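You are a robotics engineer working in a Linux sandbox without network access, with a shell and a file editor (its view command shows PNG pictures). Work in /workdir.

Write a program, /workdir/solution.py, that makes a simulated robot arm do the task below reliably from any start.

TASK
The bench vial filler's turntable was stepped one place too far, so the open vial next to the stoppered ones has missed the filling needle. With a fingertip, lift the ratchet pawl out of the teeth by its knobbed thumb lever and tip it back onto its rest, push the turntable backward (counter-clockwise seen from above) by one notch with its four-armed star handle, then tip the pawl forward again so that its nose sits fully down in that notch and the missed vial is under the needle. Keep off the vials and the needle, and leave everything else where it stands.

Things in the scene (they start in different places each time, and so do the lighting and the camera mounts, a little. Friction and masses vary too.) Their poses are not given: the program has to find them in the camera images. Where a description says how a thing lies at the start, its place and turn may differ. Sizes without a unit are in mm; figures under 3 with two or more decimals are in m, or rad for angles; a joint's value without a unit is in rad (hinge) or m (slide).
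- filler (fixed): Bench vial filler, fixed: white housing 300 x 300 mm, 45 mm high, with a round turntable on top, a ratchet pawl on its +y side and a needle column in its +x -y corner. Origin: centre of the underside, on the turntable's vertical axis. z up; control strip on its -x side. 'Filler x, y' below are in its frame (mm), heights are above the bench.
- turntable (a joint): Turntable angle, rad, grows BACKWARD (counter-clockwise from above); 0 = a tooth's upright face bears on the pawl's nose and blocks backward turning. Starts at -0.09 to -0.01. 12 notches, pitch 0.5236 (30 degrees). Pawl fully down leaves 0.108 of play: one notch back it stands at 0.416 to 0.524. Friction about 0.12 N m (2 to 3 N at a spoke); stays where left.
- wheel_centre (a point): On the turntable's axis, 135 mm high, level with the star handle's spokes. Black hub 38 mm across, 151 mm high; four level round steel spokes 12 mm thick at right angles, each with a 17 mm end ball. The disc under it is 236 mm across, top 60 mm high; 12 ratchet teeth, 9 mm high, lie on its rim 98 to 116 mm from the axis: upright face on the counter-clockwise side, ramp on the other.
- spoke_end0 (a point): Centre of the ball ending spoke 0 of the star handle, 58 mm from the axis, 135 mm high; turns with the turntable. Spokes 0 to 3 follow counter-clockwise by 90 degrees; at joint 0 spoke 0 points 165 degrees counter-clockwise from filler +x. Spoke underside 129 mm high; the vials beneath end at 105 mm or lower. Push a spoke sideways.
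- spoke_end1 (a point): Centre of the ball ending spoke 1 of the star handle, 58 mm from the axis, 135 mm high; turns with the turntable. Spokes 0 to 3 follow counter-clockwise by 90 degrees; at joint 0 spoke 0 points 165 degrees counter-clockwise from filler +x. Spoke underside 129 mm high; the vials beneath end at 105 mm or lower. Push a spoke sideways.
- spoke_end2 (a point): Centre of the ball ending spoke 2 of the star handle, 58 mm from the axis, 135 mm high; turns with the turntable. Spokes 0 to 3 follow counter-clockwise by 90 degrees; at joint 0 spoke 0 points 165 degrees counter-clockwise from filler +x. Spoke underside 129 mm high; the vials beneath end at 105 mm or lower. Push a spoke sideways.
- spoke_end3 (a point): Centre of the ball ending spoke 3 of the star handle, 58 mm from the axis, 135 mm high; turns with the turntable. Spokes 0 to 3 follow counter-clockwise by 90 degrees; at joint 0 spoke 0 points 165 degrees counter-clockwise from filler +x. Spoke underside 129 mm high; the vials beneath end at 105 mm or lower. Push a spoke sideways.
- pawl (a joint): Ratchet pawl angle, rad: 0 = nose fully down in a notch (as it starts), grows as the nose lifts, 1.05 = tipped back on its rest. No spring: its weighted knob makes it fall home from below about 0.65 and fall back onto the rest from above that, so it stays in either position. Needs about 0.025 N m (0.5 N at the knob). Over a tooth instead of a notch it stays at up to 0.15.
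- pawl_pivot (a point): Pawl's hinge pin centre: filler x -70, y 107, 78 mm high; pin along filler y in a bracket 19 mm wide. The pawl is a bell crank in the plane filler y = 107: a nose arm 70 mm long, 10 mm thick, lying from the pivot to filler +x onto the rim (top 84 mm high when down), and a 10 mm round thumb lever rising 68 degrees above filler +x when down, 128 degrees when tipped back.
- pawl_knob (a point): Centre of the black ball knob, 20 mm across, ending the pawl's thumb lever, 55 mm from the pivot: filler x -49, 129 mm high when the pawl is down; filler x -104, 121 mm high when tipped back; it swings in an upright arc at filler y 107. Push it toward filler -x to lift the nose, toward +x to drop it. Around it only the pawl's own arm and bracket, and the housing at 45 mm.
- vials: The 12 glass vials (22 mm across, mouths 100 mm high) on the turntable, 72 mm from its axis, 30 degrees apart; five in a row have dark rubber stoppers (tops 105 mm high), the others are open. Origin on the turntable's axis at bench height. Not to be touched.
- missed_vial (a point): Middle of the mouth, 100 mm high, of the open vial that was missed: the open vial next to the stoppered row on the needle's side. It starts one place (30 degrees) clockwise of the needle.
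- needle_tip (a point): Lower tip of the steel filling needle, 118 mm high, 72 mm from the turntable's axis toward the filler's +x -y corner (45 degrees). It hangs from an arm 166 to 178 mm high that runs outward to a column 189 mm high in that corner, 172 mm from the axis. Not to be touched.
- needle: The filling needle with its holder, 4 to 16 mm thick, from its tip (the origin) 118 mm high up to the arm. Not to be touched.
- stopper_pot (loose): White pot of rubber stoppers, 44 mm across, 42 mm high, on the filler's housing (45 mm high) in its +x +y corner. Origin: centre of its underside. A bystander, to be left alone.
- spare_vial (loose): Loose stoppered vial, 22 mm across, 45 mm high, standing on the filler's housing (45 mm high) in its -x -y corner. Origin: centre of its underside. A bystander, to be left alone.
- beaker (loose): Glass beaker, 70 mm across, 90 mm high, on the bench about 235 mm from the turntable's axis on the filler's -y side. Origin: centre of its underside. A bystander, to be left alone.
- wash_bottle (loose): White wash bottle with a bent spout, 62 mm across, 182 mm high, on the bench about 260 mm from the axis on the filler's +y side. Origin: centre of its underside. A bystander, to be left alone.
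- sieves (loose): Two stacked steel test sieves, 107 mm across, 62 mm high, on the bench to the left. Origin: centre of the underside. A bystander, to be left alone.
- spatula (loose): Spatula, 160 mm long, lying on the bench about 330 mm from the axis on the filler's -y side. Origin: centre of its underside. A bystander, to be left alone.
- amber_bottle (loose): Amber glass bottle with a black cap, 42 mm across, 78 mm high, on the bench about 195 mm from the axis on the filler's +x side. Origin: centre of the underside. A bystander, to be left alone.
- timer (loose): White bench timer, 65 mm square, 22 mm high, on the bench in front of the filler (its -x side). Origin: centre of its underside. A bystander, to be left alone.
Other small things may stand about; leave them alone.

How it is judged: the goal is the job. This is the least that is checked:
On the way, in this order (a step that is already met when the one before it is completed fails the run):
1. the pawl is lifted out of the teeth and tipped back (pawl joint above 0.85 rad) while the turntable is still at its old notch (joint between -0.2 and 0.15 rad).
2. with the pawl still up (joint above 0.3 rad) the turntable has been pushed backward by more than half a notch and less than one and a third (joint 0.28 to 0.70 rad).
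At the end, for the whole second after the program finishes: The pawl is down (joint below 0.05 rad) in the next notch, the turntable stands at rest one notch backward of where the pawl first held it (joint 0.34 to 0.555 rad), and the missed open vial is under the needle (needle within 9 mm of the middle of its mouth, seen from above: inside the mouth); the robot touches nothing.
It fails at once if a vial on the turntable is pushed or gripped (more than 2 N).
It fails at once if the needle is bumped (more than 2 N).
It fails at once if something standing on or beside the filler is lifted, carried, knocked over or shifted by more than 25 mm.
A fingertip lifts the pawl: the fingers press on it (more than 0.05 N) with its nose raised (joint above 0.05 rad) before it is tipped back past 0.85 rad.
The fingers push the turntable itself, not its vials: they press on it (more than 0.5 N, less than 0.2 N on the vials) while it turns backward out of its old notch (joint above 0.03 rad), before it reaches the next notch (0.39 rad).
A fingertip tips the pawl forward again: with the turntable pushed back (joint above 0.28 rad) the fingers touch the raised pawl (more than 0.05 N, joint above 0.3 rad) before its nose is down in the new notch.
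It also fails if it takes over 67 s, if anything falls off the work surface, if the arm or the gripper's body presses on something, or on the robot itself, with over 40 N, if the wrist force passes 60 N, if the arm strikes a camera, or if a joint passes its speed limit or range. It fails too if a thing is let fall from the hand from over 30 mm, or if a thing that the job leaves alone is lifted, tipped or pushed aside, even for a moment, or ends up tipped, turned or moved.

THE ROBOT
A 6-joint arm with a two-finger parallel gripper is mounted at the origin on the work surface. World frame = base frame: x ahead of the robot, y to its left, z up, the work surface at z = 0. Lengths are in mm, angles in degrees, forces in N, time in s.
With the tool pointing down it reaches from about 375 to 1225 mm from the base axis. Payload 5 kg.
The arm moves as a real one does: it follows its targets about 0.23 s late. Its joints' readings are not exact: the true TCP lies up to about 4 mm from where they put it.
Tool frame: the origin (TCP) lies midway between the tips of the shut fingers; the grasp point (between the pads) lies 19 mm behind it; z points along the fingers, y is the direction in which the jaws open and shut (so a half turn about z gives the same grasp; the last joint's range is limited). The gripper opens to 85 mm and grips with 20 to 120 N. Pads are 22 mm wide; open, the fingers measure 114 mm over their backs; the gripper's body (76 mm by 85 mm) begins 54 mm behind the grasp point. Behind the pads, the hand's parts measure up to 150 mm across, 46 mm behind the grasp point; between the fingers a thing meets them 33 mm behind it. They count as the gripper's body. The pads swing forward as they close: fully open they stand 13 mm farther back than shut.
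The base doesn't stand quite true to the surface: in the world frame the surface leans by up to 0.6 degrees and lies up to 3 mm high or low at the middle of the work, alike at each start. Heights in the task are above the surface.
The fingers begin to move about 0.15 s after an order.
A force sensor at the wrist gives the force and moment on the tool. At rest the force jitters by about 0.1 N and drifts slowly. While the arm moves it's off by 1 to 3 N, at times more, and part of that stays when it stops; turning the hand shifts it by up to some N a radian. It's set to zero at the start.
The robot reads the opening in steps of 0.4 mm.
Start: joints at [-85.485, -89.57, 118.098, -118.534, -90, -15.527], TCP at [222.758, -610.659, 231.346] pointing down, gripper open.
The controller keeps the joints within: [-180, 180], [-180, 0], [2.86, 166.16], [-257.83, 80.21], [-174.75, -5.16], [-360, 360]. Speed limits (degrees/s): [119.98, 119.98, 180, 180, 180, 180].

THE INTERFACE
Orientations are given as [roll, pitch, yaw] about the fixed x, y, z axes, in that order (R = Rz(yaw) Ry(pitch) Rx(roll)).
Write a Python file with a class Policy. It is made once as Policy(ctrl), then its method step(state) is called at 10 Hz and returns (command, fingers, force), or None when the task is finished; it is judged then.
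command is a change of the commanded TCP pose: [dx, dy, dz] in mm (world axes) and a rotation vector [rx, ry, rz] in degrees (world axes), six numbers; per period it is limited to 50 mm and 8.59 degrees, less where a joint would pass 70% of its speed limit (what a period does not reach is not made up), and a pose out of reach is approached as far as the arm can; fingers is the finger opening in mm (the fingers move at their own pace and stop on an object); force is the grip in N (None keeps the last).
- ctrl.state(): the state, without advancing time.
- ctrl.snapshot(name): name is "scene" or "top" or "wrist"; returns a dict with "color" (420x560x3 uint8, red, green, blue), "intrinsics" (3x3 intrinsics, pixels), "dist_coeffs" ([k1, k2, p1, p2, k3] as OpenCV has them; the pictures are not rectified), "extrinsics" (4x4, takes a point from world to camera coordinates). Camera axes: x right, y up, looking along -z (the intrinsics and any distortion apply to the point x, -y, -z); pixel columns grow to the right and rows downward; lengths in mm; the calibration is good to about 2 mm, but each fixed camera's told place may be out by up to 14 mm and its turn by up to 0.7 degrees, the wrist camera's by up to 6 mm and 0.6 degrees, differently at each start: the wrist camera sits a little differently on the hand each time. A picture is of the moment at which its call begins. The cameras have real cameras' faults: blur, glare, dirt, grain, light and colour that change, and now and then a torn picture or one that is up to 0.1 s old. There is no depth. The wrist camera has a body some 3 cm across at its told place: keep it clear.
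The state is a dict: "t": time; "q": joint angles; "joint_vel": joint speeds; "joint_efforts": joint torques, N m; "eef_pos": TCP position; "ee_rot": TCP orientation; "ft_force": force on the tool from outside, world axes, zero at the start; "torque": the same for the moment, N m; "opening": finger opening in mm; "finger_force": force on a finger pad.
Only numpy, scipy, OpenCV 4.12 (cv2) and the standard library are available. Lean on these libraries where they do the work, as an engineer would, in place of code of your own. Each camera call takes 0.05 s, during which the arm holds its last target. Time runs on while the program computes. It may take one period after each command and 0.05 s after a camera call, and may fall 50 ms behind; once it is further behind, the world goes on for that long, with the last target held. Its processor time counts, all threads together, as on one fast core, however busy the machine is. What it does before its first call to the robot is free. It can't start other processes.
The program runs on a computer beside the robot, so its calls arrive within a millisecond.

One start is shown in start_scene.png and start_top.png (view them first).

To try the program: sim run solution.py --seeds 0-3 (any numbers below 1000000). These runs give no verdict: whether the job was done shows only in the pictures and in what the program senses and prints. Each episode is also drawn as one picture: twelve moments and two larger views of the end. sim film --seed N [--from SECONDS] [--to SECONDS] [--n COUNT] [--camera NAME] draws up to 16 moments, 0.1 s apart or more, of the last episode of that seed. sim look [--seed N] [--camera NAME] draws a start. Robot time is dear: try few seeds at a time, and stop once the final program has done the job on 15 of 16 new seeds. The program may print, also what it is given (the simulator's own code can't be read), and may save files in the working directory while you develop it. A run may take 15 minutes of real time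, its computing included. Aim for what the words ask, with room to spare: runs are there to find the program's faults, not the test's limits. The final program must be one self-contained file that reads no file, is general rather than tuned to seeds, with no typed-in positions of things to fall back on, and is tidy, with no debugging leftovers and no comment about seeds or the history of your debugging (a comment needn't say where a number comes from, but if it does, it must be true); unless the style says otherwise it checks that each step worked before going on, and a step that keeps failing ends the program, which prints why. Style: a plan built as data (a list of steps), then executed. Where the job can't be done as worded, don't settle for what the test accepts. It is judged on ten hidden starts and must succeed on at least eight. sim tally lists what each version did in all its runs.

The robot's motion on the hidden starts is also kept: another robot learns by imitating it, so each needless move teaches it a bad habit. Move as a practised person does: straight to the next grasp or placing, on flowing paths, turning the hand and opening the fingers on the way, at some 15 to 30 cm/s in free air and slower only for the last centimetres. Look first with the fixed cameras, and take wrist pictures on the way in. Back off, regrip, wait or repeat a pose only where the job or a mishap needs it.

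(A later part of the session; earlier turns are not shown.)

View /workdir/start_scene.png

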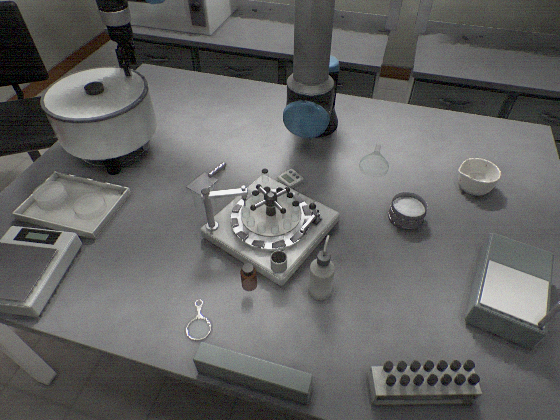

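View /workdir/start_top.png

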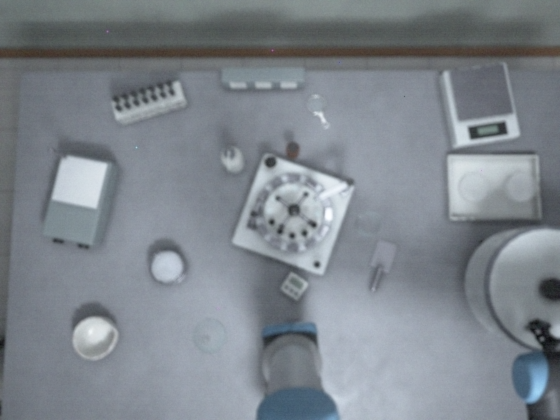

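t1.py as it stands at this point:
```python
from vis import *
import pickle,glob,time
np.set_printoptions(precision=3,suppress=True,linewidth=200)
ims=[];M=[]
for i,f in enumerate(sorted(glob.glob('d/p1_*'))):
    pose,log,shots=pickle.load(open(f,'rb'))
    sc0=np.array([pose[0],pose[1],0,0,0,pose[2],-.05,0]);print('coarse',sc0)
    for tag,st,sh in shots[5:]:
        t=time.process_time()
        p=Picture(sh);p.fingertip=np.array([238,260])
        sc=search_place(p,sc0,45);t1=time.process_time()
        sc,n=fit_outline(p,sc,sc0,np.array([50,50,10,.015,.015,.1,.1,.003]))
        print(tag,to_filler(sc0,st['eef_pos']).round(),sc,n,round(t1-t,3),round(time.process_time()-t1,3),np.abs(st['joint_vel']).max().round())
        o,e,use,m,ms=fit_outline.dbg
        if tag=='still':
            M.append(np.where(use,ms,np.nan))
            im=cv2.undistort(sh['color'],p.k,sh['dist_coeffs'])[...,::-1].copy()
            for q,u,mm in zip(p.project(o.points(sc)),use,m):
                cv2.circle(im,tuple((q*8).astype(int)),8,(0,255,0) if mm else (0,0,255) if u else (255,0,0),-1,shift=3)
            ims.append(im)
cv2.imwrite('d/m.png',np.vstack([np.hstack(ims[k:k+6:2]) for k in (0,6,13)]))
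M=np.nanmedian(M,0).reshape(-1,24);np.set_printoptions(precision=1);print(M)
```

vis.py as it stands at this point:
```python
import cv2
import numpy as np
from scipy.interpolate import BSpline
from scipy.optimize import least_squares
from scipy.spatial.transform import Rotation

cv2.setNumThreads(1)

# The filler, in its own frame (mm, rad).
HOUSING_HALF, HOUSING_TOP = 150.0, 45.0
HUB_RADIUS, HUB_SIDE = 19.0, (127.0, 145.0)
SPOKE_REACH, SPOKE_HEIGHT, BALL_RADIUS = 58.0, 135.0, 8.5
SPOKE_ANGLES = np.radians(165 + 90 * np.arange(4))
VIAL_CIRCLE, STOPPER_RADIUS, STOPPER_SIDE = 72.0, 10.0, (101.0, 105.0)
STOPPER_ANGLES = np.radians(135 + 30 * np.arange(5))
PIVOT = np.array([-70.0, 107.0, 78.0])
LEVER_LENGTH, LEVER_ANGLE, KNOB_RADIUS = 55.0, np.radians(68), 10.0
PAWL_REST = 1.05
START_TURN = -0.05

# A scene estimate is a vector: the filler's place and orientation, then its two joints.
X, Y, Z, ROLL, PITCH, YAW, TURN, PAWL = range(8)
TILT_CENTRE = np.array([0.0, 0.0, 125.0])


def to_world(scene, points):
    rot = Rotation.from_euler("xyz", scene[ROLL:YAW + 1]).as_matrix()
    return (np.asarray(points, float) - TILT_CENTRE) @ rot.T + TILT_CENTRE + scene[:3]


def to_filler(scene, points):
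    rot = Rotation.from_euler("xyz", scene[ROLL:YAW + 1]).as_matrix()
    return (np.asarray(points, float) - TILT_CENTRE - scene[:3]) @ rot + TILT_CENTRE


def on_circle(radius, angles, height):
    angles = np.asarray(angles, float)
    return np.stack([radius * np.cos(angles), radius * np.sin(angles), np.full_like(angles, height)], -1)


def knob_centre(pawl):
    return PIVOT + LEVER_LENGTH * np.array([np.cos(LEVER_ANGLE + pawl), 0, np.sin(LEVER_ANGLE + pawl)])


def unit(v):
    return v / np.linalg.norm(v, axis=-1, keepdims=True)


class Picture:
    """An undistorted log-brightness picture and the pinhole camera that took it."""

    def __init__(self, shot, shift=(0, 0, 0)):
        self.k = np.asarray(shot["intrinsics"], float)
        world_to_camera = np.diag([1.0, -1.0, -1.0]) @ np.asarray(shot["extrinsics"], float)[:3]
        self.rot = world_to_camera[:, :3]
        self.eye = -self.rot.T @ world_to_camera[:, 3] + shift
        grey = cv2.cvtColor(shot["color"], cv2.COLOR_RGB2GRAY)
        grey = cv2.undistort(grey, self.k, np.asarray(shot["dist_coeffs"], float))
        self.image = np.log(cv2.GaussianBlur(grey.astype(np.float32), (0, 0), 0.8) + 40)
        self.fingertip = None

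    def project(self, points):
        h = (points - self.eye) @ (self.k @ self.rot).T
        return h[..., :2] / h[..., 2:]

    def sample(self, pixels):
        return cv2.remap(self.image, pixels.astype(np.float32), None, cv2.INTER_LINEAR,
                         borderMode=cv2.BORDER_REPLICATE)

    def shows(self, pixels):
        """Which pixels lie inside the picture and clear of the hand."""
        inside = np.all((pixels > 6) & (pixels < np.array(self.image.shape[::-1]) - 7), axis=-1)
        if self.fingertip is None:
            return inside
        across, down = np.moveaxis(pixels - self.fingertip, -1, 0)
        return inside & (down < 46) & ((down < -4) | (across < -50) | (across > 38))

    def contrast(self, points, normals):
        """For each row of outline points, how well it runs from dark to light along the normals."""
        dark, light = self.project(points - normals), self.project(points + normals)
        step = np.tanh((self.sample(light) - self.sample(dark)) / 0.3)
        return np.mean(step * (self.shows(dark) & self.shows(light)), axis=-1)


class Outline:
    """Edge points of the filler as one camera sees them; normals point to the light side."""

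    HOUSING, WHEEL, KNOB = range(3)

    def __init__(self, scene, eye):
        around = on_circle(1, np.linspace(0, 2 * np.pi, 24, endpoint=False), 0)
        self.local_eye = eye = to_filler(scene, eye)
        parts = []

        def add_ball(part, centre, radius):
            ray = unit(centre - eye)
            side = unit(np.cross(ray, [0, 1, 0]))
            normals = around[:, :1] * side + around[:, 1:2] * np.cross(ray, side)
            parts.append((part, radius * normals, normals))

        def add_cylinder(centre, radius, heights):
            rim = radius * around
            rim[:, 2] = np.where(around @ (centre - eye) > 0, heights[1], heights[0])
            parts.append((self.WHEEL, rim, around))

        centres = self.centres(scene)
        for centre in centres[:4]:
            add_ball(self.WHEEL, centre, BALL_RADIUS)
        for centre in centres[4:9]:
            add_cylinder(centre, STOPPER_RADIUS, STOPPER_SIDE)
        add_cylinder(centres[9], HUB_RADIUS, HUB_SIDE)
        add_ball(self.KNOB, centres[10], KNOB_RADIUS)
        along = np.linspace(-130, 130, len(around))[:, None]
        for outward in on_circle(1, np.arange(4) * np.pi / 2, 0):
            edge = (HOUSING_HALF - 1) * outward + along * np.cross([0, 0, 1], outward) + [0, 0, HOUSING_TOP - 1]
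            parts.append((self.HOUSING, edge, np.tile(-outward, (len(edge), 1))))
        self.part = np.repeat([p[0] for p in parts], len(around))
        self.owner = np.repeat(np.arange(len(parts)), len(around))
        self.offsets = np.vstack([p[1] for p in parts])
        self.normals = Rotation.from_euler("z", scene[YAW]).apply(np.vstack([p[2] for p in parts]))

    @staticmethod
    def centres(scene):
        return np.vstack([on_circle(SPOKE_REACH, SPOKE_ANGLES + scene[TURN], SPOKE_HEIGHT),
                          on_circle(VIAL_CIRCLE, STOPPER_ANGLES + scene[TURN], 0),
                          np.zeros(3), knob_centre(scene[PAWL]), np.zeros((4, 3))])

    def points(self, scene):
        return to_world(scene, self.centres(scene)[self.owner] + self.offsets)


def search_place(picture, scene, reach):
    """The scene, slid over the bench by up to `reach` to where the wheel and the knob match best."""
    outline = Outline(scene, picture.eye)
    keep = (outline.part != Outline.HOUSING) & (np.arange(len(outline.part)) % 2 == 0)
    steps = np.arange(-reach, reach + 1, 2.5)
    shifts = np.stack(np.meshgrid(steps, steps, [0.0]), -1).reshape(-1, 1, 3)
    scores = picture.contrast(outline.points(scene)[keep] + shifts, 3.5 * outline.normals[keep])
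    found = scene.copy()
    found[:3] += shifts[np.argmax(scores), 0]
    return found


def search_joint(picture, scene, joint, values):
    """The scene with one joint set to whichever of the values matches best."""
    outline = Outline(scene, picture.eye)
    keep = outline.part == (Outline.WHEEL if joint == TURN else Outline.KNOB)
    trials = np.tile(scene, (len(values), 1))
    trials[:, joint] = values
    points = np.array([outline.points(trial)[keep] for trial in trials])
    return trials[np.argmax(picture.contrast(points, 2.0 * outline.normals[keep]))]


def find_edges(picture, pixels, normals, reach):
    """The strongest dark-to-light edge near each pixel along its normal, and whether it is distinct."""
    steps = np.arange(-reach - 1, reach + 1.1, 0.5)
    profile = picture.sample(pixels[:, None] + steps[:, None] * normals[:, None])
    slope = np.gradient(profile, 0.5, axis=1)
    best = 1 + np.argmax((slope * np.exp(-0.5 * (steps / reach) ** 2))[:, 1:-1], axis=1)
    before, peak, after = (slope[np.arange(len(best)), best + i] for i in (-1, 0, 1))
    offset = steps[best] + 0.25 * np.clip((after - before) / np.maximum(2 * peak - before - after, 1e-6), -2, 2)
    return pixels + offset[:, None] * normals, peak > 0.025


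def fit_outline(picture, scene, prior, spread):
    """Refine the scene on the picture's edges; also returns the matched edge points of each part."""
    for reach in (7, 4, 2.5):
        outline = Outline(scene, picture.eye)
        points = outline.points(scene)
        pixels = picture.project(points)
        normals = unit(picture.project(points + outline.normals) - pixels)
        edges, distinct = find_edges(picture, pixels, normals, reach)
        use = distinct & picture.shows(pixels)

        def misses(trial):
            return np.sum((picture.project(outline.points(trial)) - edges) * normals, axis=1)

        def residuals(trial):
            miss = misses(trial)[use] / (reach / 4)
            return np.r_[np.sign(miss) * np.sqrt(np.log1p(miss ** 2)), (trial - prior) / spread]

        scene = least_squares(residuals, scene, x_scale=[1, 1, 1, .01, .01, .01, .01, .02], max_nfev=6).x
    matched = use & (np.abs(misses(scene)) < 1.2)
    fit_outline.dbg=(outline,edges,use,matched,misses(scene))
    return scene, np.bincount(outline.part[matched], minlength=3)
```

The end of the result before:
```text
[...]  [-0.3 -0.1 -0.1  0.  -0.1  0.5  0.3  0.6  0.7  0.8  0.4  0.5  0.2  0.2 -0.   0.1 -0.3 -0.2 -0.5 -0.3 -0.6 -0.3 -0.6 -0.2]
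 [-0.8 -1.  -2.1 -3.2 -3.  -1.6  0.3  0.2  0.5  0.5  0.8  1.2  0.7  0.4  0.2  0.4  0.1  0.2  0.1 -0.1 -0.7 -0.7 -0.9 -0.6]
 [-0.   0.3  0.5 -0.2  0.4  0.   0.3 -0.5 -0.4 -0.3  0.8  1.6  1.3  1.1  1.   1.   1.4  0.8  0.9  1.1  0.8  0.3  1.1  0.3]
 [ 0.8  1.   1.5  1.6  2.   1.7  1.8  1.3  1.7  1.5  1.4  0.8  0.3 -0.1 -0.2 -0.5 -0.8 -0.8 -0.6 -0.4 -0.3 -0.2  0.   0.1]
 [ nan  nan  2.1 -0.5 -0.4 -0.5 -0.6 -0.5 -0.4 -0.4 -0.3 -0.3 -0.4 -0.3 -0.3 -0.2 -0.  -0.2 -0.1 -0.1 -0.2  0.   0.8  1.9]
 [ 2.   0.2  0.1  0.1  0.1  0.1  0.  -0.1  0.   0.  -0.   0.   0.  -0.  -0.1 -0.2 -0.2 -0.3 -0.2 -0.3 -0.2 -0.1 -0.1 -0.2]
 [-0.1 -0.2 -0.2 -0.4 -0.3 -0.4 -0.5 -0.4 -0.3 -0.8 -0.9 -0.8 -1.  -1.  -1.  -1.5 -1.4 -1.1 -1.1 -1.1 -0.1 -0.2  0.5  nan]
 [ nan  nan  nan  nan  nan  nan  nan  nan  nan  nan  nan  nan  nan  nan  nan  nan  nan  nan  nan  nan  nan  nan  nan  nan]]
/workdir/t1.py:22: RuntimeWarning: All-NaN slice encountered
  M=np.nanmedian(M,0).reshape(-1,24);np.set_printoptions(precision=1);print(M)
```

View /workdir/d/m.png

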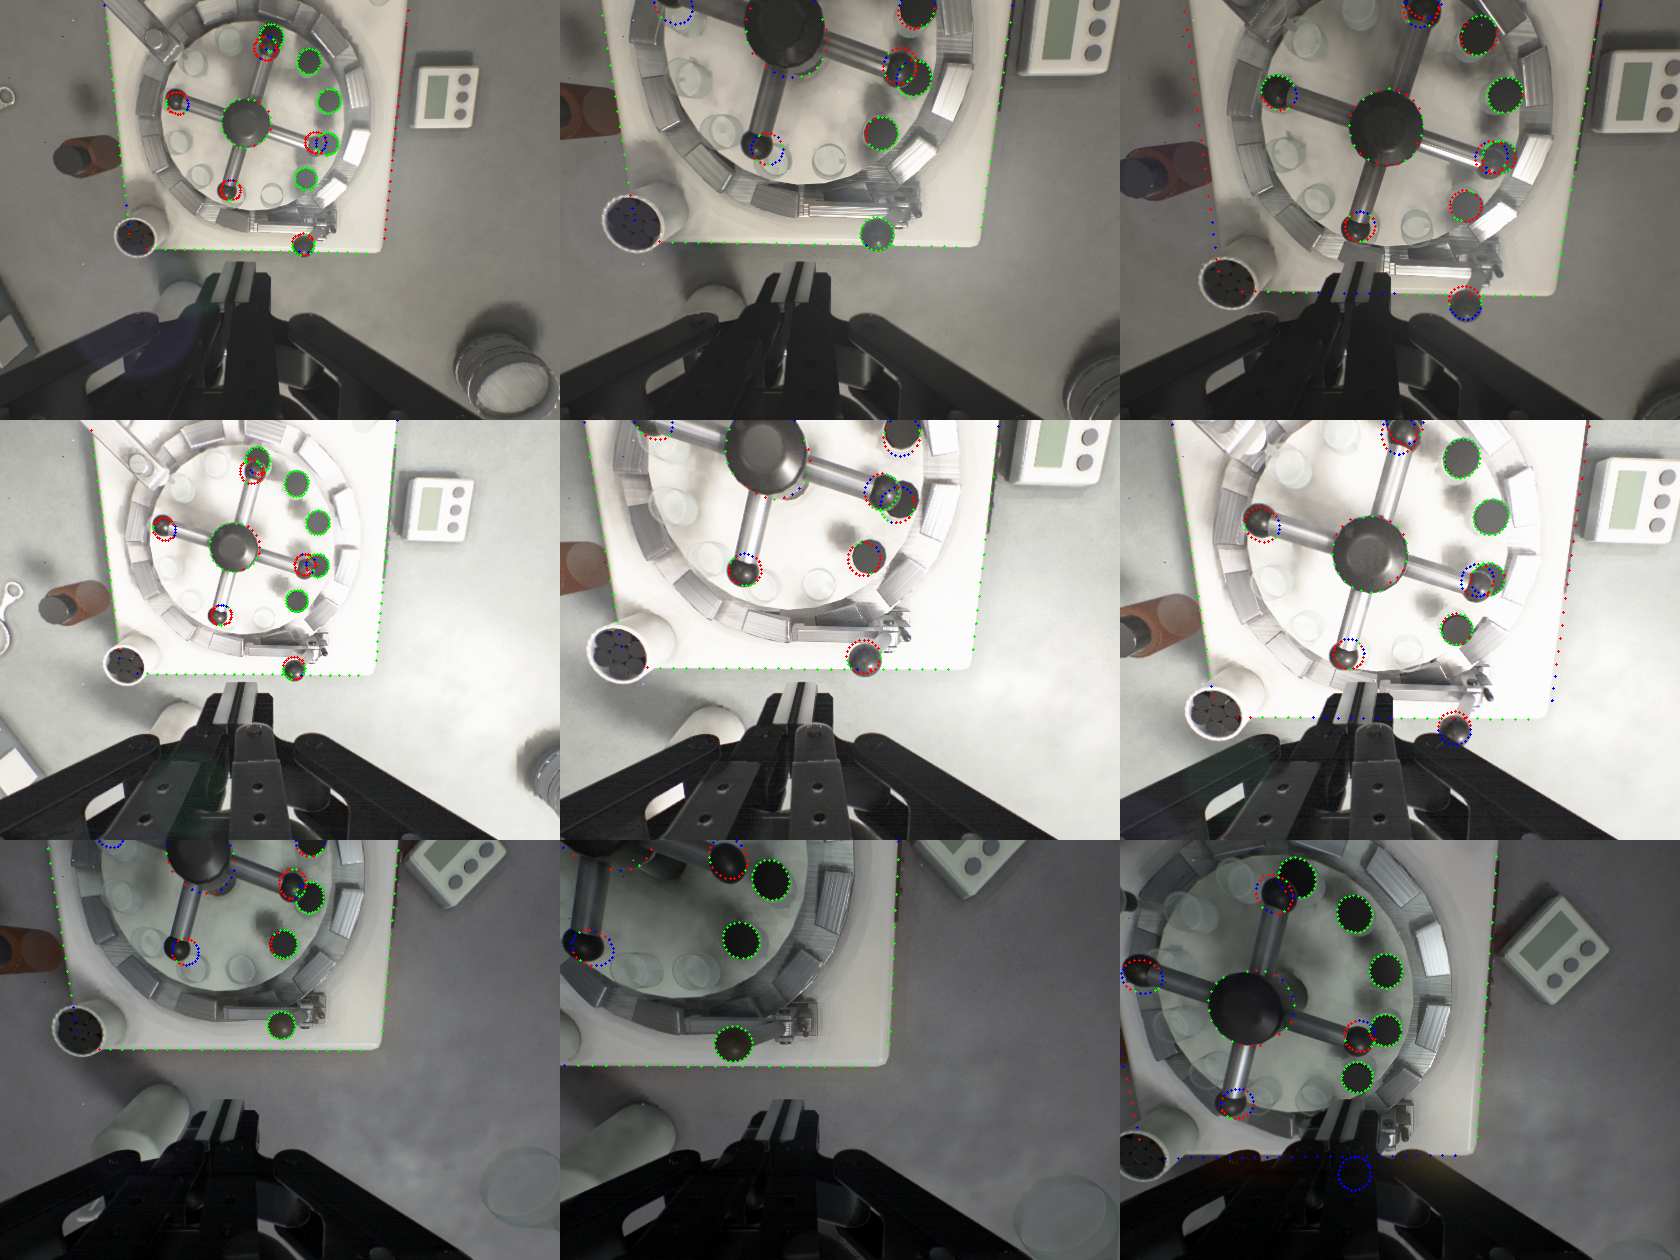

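```bash
cd /workdir; sed -i 's/np.radians(135 + 30/np.radians(138.1 + 30/' vis.py; OPENBLAS_NUM_THREADS=1 python3 t1.py 2>&1 | grep -v "^move"; cat > t2.py <<'E'
import vis
from vis import *
import pickle,glob
np.set_printoptions(precision=3,suppress=True,linewidth=200)
D=[]
for i,f in enumerate(sorted(glob.glob('d/p1_*'))):
    pose,log,shots=pickle.load(open(f,'rb'))
    sc0=np.array([pose[0],pose[1],0,0,0,pose[2],-.05,0])
    for tag,st,sh in shots[6:]:
        if tag!='still':continue
        p=Picture(sh);p.fingertip=np.array([238,260])
        sc=search_place(p,sc0,45)
        sc,n=fit_outline(p,sc,sc0,np.array([50,50,10,.015,.015,.1,.1,.003]))
        o=Outline(sc,p.eye);P=o.points(sc);px=p.project(P);nn=unit(p.project(P+o.normals)-px)
        e,d=find_edges(p,px,nn,4);D.append((p,sc,e,nn,d&p.shows(px)))
def res(x):
    g=x[:10];vis.STOPPER_ANGLES=np.radians(g[0]+30*np.arange(5));vis.STOPPER_RADIUS=g[1];vis.STOPPER_SIDE=(g[2],105);vis.HUB_SIDE=(g[3],g[4]);vis.HOUSING_HALF=g[5];vis.BALL_RADIUS=g[6];vis.KNOB_RADIUS=g[7];vis.HUB_RADIUS=g[8];vis.HOUSING_TOP=g[9]
    r=[]
    for k,(p,sc,e,nn,u) in enumerate(D):
        s=np.r_[x[10+7*k:17+7*k],0];r.append(np.sum((p.project(Outline(s,p.eye).points(s))-e)*nn,1)[u])
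    return np.concatenate(r)
x0=np.r_[138.1,10,101,127,145,150,8.5,10,19,45,np.concatenate([d[1][:7] for d in D])]
r=least_squares(res,x0,loss='cauchy',f_scale=.5,x_scale='jac',max_nfev=25)
print(r.x[:10]);print(r.x[10:].reshape(-1,7));print(np.median(abs(r.fun)))
E
OPENBLAS_NUM_THREADS=1 python3 t2.py
```

```text
/workdir/t1.py:22: RuntimeWarning: All-NaN slice encountered
  M=np.nanmedian(M,0).reshape(-1,24);np.set_printoptions(precision=1);print(M)
coarse [610.     12.      0.      0.      0.     -0.297  -0.05    0.   ]
still [-20.  60. 280.] [597.428  16.479  -0.826  -0.      0.018  -0.312  -0.043   0.002] [ 39 197  17] 0.037 0.042 0.0
still [-20. 107. 230.] [596.461  16.459  -0.933   0.003   0.017  -0.312  -0.043   0.002] [ 36 115  17] 0.039 0.042 0.0
still [-20. 107. 180.] [596.206  16.226   1.595  -0.007  -0.007  -0.318  -0.04    0.003] [36 86 20] 0.04 0.044 0.0
still [-80. 107. 175.] [596.052  15.178   1.147  -0.005   0.001  -0.318  -0.042  -0.   ] [36 96 20] 0.038 0.043 0.0
still [ -0.  60. 180.] [597.661  15.852   0.175  -0.001   0.02   -0.309  -0.047   0.001] [ 28 151   4] 0.037 0.043 0.0
still [-50.  20. 180.] [598.142  14.764   0.967   0.008   0.011  -0.294  -0.06    0.   ] [ 12 171   0] 0.039 0.043 0.0
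coarse [594.    -24.      0.      0.      0.     -0.454  -0.05    0.   ]
still [-20.  60. 280.] [592.121 -18.721   1.168   0.003   0.003  -0.462  -0.024   0.002] [ 53 191  12] 0.037 0.043 0.0
still [-20. 107. 230.] [590.799 -18.791   1.302   0.008   0.005  -0.464  -0.024   0.002] [ 31 118  13] 0.038 0.042 0.0
still [-20. 107. 180.] [590.237 -19.032   2.139   0.001   0.006  -0.461  -0.028   0.002] [34 91 11] 0.037 0.042 0.0
still [-80. 107. 175.] [589.784 -19.561   3.978  -0.001  -0.005  -0.463  -0.029  -0.   ] [34 96  8] 0.038 0.041 0.0
still [ -0.  60. 180.] [591.033 -19.221   2.545   0.006   0.009  -0.464  -0.022   0.   ] [ 24 153   2] 0.04 0.042 0.0
still [-50.  20. 180.] [591.333 -19.853   3.724  -0.004  -0.004  -0.446  -0.043   0.   ] [ 15 152   0] 0.038 0.042 0.0
coarse [634.    104.      0.      0.      0.      0.367  -0.05    0.   ]
still [-20.  60. 280.] [649.022  89.879   0.721   0.006   0.004   0.361  -0.065   0.001] [ 48 185  18] 0.036 0.043 0.0
still [-20. 107. 230.] [648.521  89.101  -0.383   0.015   0.002   0.361  -0.062   0.001] [47 86 14] 0.035 0.041 0.0
still [-20. 107. 180.] [648.214  88.744   2.112   0.005   0.007   0.363  -0.07    0.001] [33 76 16] 0.036 0.041 0.0
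still [-80. 107. 175.] [648.284  87.948   3.659   0.001  -0.006   0.358  -0.067  -0.001] [34 73 16] 0.036 0.042 0.0
still [ -0.  60. 180.] [648.744  89.014   2.134   0.004   0.01    0.361  -0.068   0.004] [ 22 130  15] 0.035 0.043 0.0
still [-50.  20. 180.] [649.039  88.288   3.69    0.01   -0.015   0.362  -0.066   0.   ] [ 21 179   0] 0.054 0.042 0.0
[[ 3.4  3.3  3.3  3.1  0.6  0.5  0.2  0.2  0.4  0.6  0.9  0.8  0.8  0.9  0.9  1.1  0.8  0.3  0.7  1.   1.   1.1  1.   2.2]
 [ 1.   0.7  0.5  0.2  0.3  0.4  0.8  1.2  1.   1.3  1.1  0.7  0.5  0.9  1.4  1.5  1.4 -2.2  3.4  3.4  3.5  3.5  0.9  1.3]
 [-0.7 -0.8 -1.  -0.5 -0.5 -0.3  0.1  0.6  0.9  0.9  0.3 -1.8  nan  nan  nan -2.7 -0.1  1.4  1.2  0.8  0.6  0.2 -0.2 -0.5]
 [ 0.1  0.4  0.3  0.9  0.2 -3.3  3.5  nan  3.4 -2.7  0.9  1.6  1.6  1.4  1.4  1.   0.8  0.6  0.1  0.1 -0.  -0.  -0.1 -0.1]
 [-0.1 -0.  -0.3 -0.2 -0.5 -0.3 -0.7 -0.5 -0.7 -0.3 -0.5 -0.1 -0.4  0.  -0.   0.1  0.1  0.5  0.2  0.5  0.2  0.4  0.   0.2]
 [ 0.1  0.5  0.2  0.3  0.1  0.2 -0.2  0.1 -0.2  0.1 -0.2  0.1 -0.2 -0.  -0.   0.1 -0.   0.3  0.2  0.5  0.2  0.4  0.   0.3]
 [ 0.3  0.3  0.2  0.5  0.1  0.5  0.2  0.4  0.2  0.2 -0.1  0.3 -0.  -0.  -0.2  0.1 -0.2  0.2 -0.1  0.1  0.   0.2  0.1  0.3]
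 [ 0.   0.3  0.2  0.4  0.2  0.5  0.2  0.5  0.2  0.4  0.1  0.3 -0.   0.  -0.2 -0.1 -0.2 -0.2 -0.2 -0.  -0.3  0.1 -0.1  0.1]
 [-0.2 -0.  -1.5 -3.2 -2.  -0.8  0.1  0.6  0.3  0.7  0.2  0.5  0.3  0.1 -0.1  0.1 -0.4 -0.2 -0.3 -0.2 -0.5 -0.1 -0.3  0. ]
 [ 0.4  0.7  1.2  0.8  1.2  1.   0.7  0.9  0.3 -0.6  0.9  2.2  0.6  1.3  0.5  0.4  1.1  0.1 -0.2  0.4  0.5  0.6  1.   0.5]
 [ 0.7  1.4  1.3  1.6  1.9  1.7  1.8  1.6  1.5  1.5  1.2  0.8  0.3 -0.  -0.3 -0.5 -0.7 -0.8 -0.7 -0.6 -0.4 -0.3 -0.   0.3]
 [ nan  nan  1.9 -0.9 -0.5 -0.7 -0.5 -0.5 -0.5 -0.6 -0.5 -0.3 -0.4 -0.3 -0.4 -0.1 -0.  -0.   0.  -0.  -0.1  0.3 -0.1  3. ]
 [ 1.8  0.3  0.2  0.2  0.1  0.1 -0.1 -0.1 -0.  -0.  -0.1 -0.1 -0.1 -0.1 -0.3 -0.3 -0.4 -0.4 -0.3 -0.4 -0.3 -0.3 -0.4 -0.5]
 [-1.1 -1.5 -1.5 -1.6 -1.9 -1.9 -1.6 -1.7 -1.7 -1.9 -2.  -2.  -1.7 -1.8 -1.6 -2.1 -1.4 -1.5 -1.5 -0.9  0.  -0.6  0.4  nan]
 [ nan  nan  nan  nan  nan  nan  nan  nan  nan  nan  nan  nan  nan  nan  nan  nan  nan  nan  nan  nan  nan  nan  nan  nan]]
[138.154   9.908 101.121 123.829 144.963 149.677   8.018   9.569  18.243  40.431]
[[597.295  16.395   1.425   0.008   0.009  -0.313  -0.043]
 [596.55   16.485   1.333   0.01    0.009  -0.313  -0.042]
 [596.652  16.11    1.588   0.006   0.007  -0.314  -0.041]
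 [596.177  15.222   1.537   0.006   0.009  -0.315  -0.042]
 [597.613  15.844   1.757   0.008   0.009  -0.313  -0.042]
 [598.012  14.655   2.119   0.005   0.008  -0.313  -0.044]
 [591.929 -18.833   4.296   0.011  -0.002  -0.461  -0.025]
 [590.823 -18.69    3.938   0.013  -0.003  -0.462  -0.024]
 [590.303 -18.848   4.264   0.008  -0.004  -0.461  -0.025]
 [589.842 -19.273   4.924   0.007   0.001  -0.462  -0.026]
 [590.895 -19.226   4.329   0.011  -0.003  -0.462  -0.024]
 [590.98  -19.972   5.409   0.01   -0.003  -0.462  -0.024]
 [648.857  89.693   3.629   0.013  -0.003   0.361  -0.066]
 [648.212  89.346   3.458   0.015  -0.003   0.362  -0.065]
 [648.098  88.943   3.647   0.012  -0.004   0.362  -0.065]
 [648.068  88.073   4.098   0.01   -0.002   0.359  -0.067]
 [648.513  88.917   3.564   0.011  -0.004   0.361  -0.066]
 [649.07   88.25    4.47    0.012  -0.005   0.36   -0.065]]
0.2196236818777561
```

```bash
cd /workdir; cat > t3.py <<'E'
from vis import *
import pickle,glob
np.set_printoptions(precision=2,suppress=True,linewidth=200)
fs=sorted(glob.glob('d/p1_*'))
pose,log,shots=pickle.load(open(fs[0],'rb'))
S=[s for s in shots if s[0]=='still']
_,st,sh=S[2];p=Picture(sh);R=Rotation.from_euler('xyz',st['ee_rot'],degrees=True).as_matrix()
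eye=R.T@(p.eye-st['eef_pos'])
def ray(X,Y):
    n=cv2.undistortPoints(np.array([[[192.6+X/5,242.6+Y/5]]]),p.k,sh['dist_coeffs'])[0,0];return R.T@p.rot.T@np.r_[n,1]
d=ray(238.5,92);tip=eye+d*(-eye[2]/d[2]);print('tip',tip);eye=eye-(tip-[11,0,0])
for nm,X,Y,x in [('st',222,92,11),('st',255,92,11),('sr',163,295,11),('sr',212,295,11),('bt',163,95,11),('bt',313,95,11),('br',90,295,11),('br',280,295,11)]+[(f'fl{x}',X,Y,x) for x in (11,7.5,6.5) for X,Y in[(105,148),(368,148),(390,175),(390,330),(70,175),(15,290)]]:
    d=ray(X,Y);print(nm,eye+d*((x-eye[0])/d[0]))
# rest pin
ims=[]
for k in (2,3,4):
    im=S[k][2]['color'];ims.append(cv2.resize(im[170:290,200:400],None,fx=4,fy=4,interpolation=cv2.INTER_CUBIC))
cv2.imwrite('d/m.png',np.vstack(ims)[...,::-1])
E
python3 t3.py
```

View /workdir/d/m.png

```text
tip [3.96 1.95 0.  ]
st [11.   -1.48 -0.  ]
st [11.    1.48  0.  ]
sr [ 11.    -1.67 -34.66]
sr [ 11.     1.8  -34.64]
bt [11.   -6.7  -0.67]
bt [11.    6.74 -0.63]
br [ 11.    -6.85 -34.69]
br [ 11.     6.62 -34.62]
fl11 [ 11.    -9.99 -11.33]
fl11 [ 11.    12.04 -11.27]
fl11 [ 11.    13.99 -16.17]
fl11 [ 11.    14.51 -39.15]
fl11 [ 11.   -11.95 -16.25]
fl11 [ 11.   -12.33 -34.05]
fl7.5 [  7.5  -11.46  -4.21]
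fl7.5 [ 7.5  11.75 -4.14]
fl7.5 [ 7.5  13.81 -9.31]
fl7.5 [  7.5   14.35 -33.53]
fl7.5 [  7.5  -13.53  -9.4 ]
fl7.5 [  7.5  -13.93 -28.16]
fl6.5 [  6.5  -11.89  -2.17]
fl6.5 [ 6.5  11.67 -2.1 ]
fl6.5 [ 6.5  13.76 -7.34]
fl6.5 [  6.5   14.31 -31.93]
fl6.5 [  6.5  -13.98  -7.44]
fl6.5 [  6.5  -14.39 -26.47]
```

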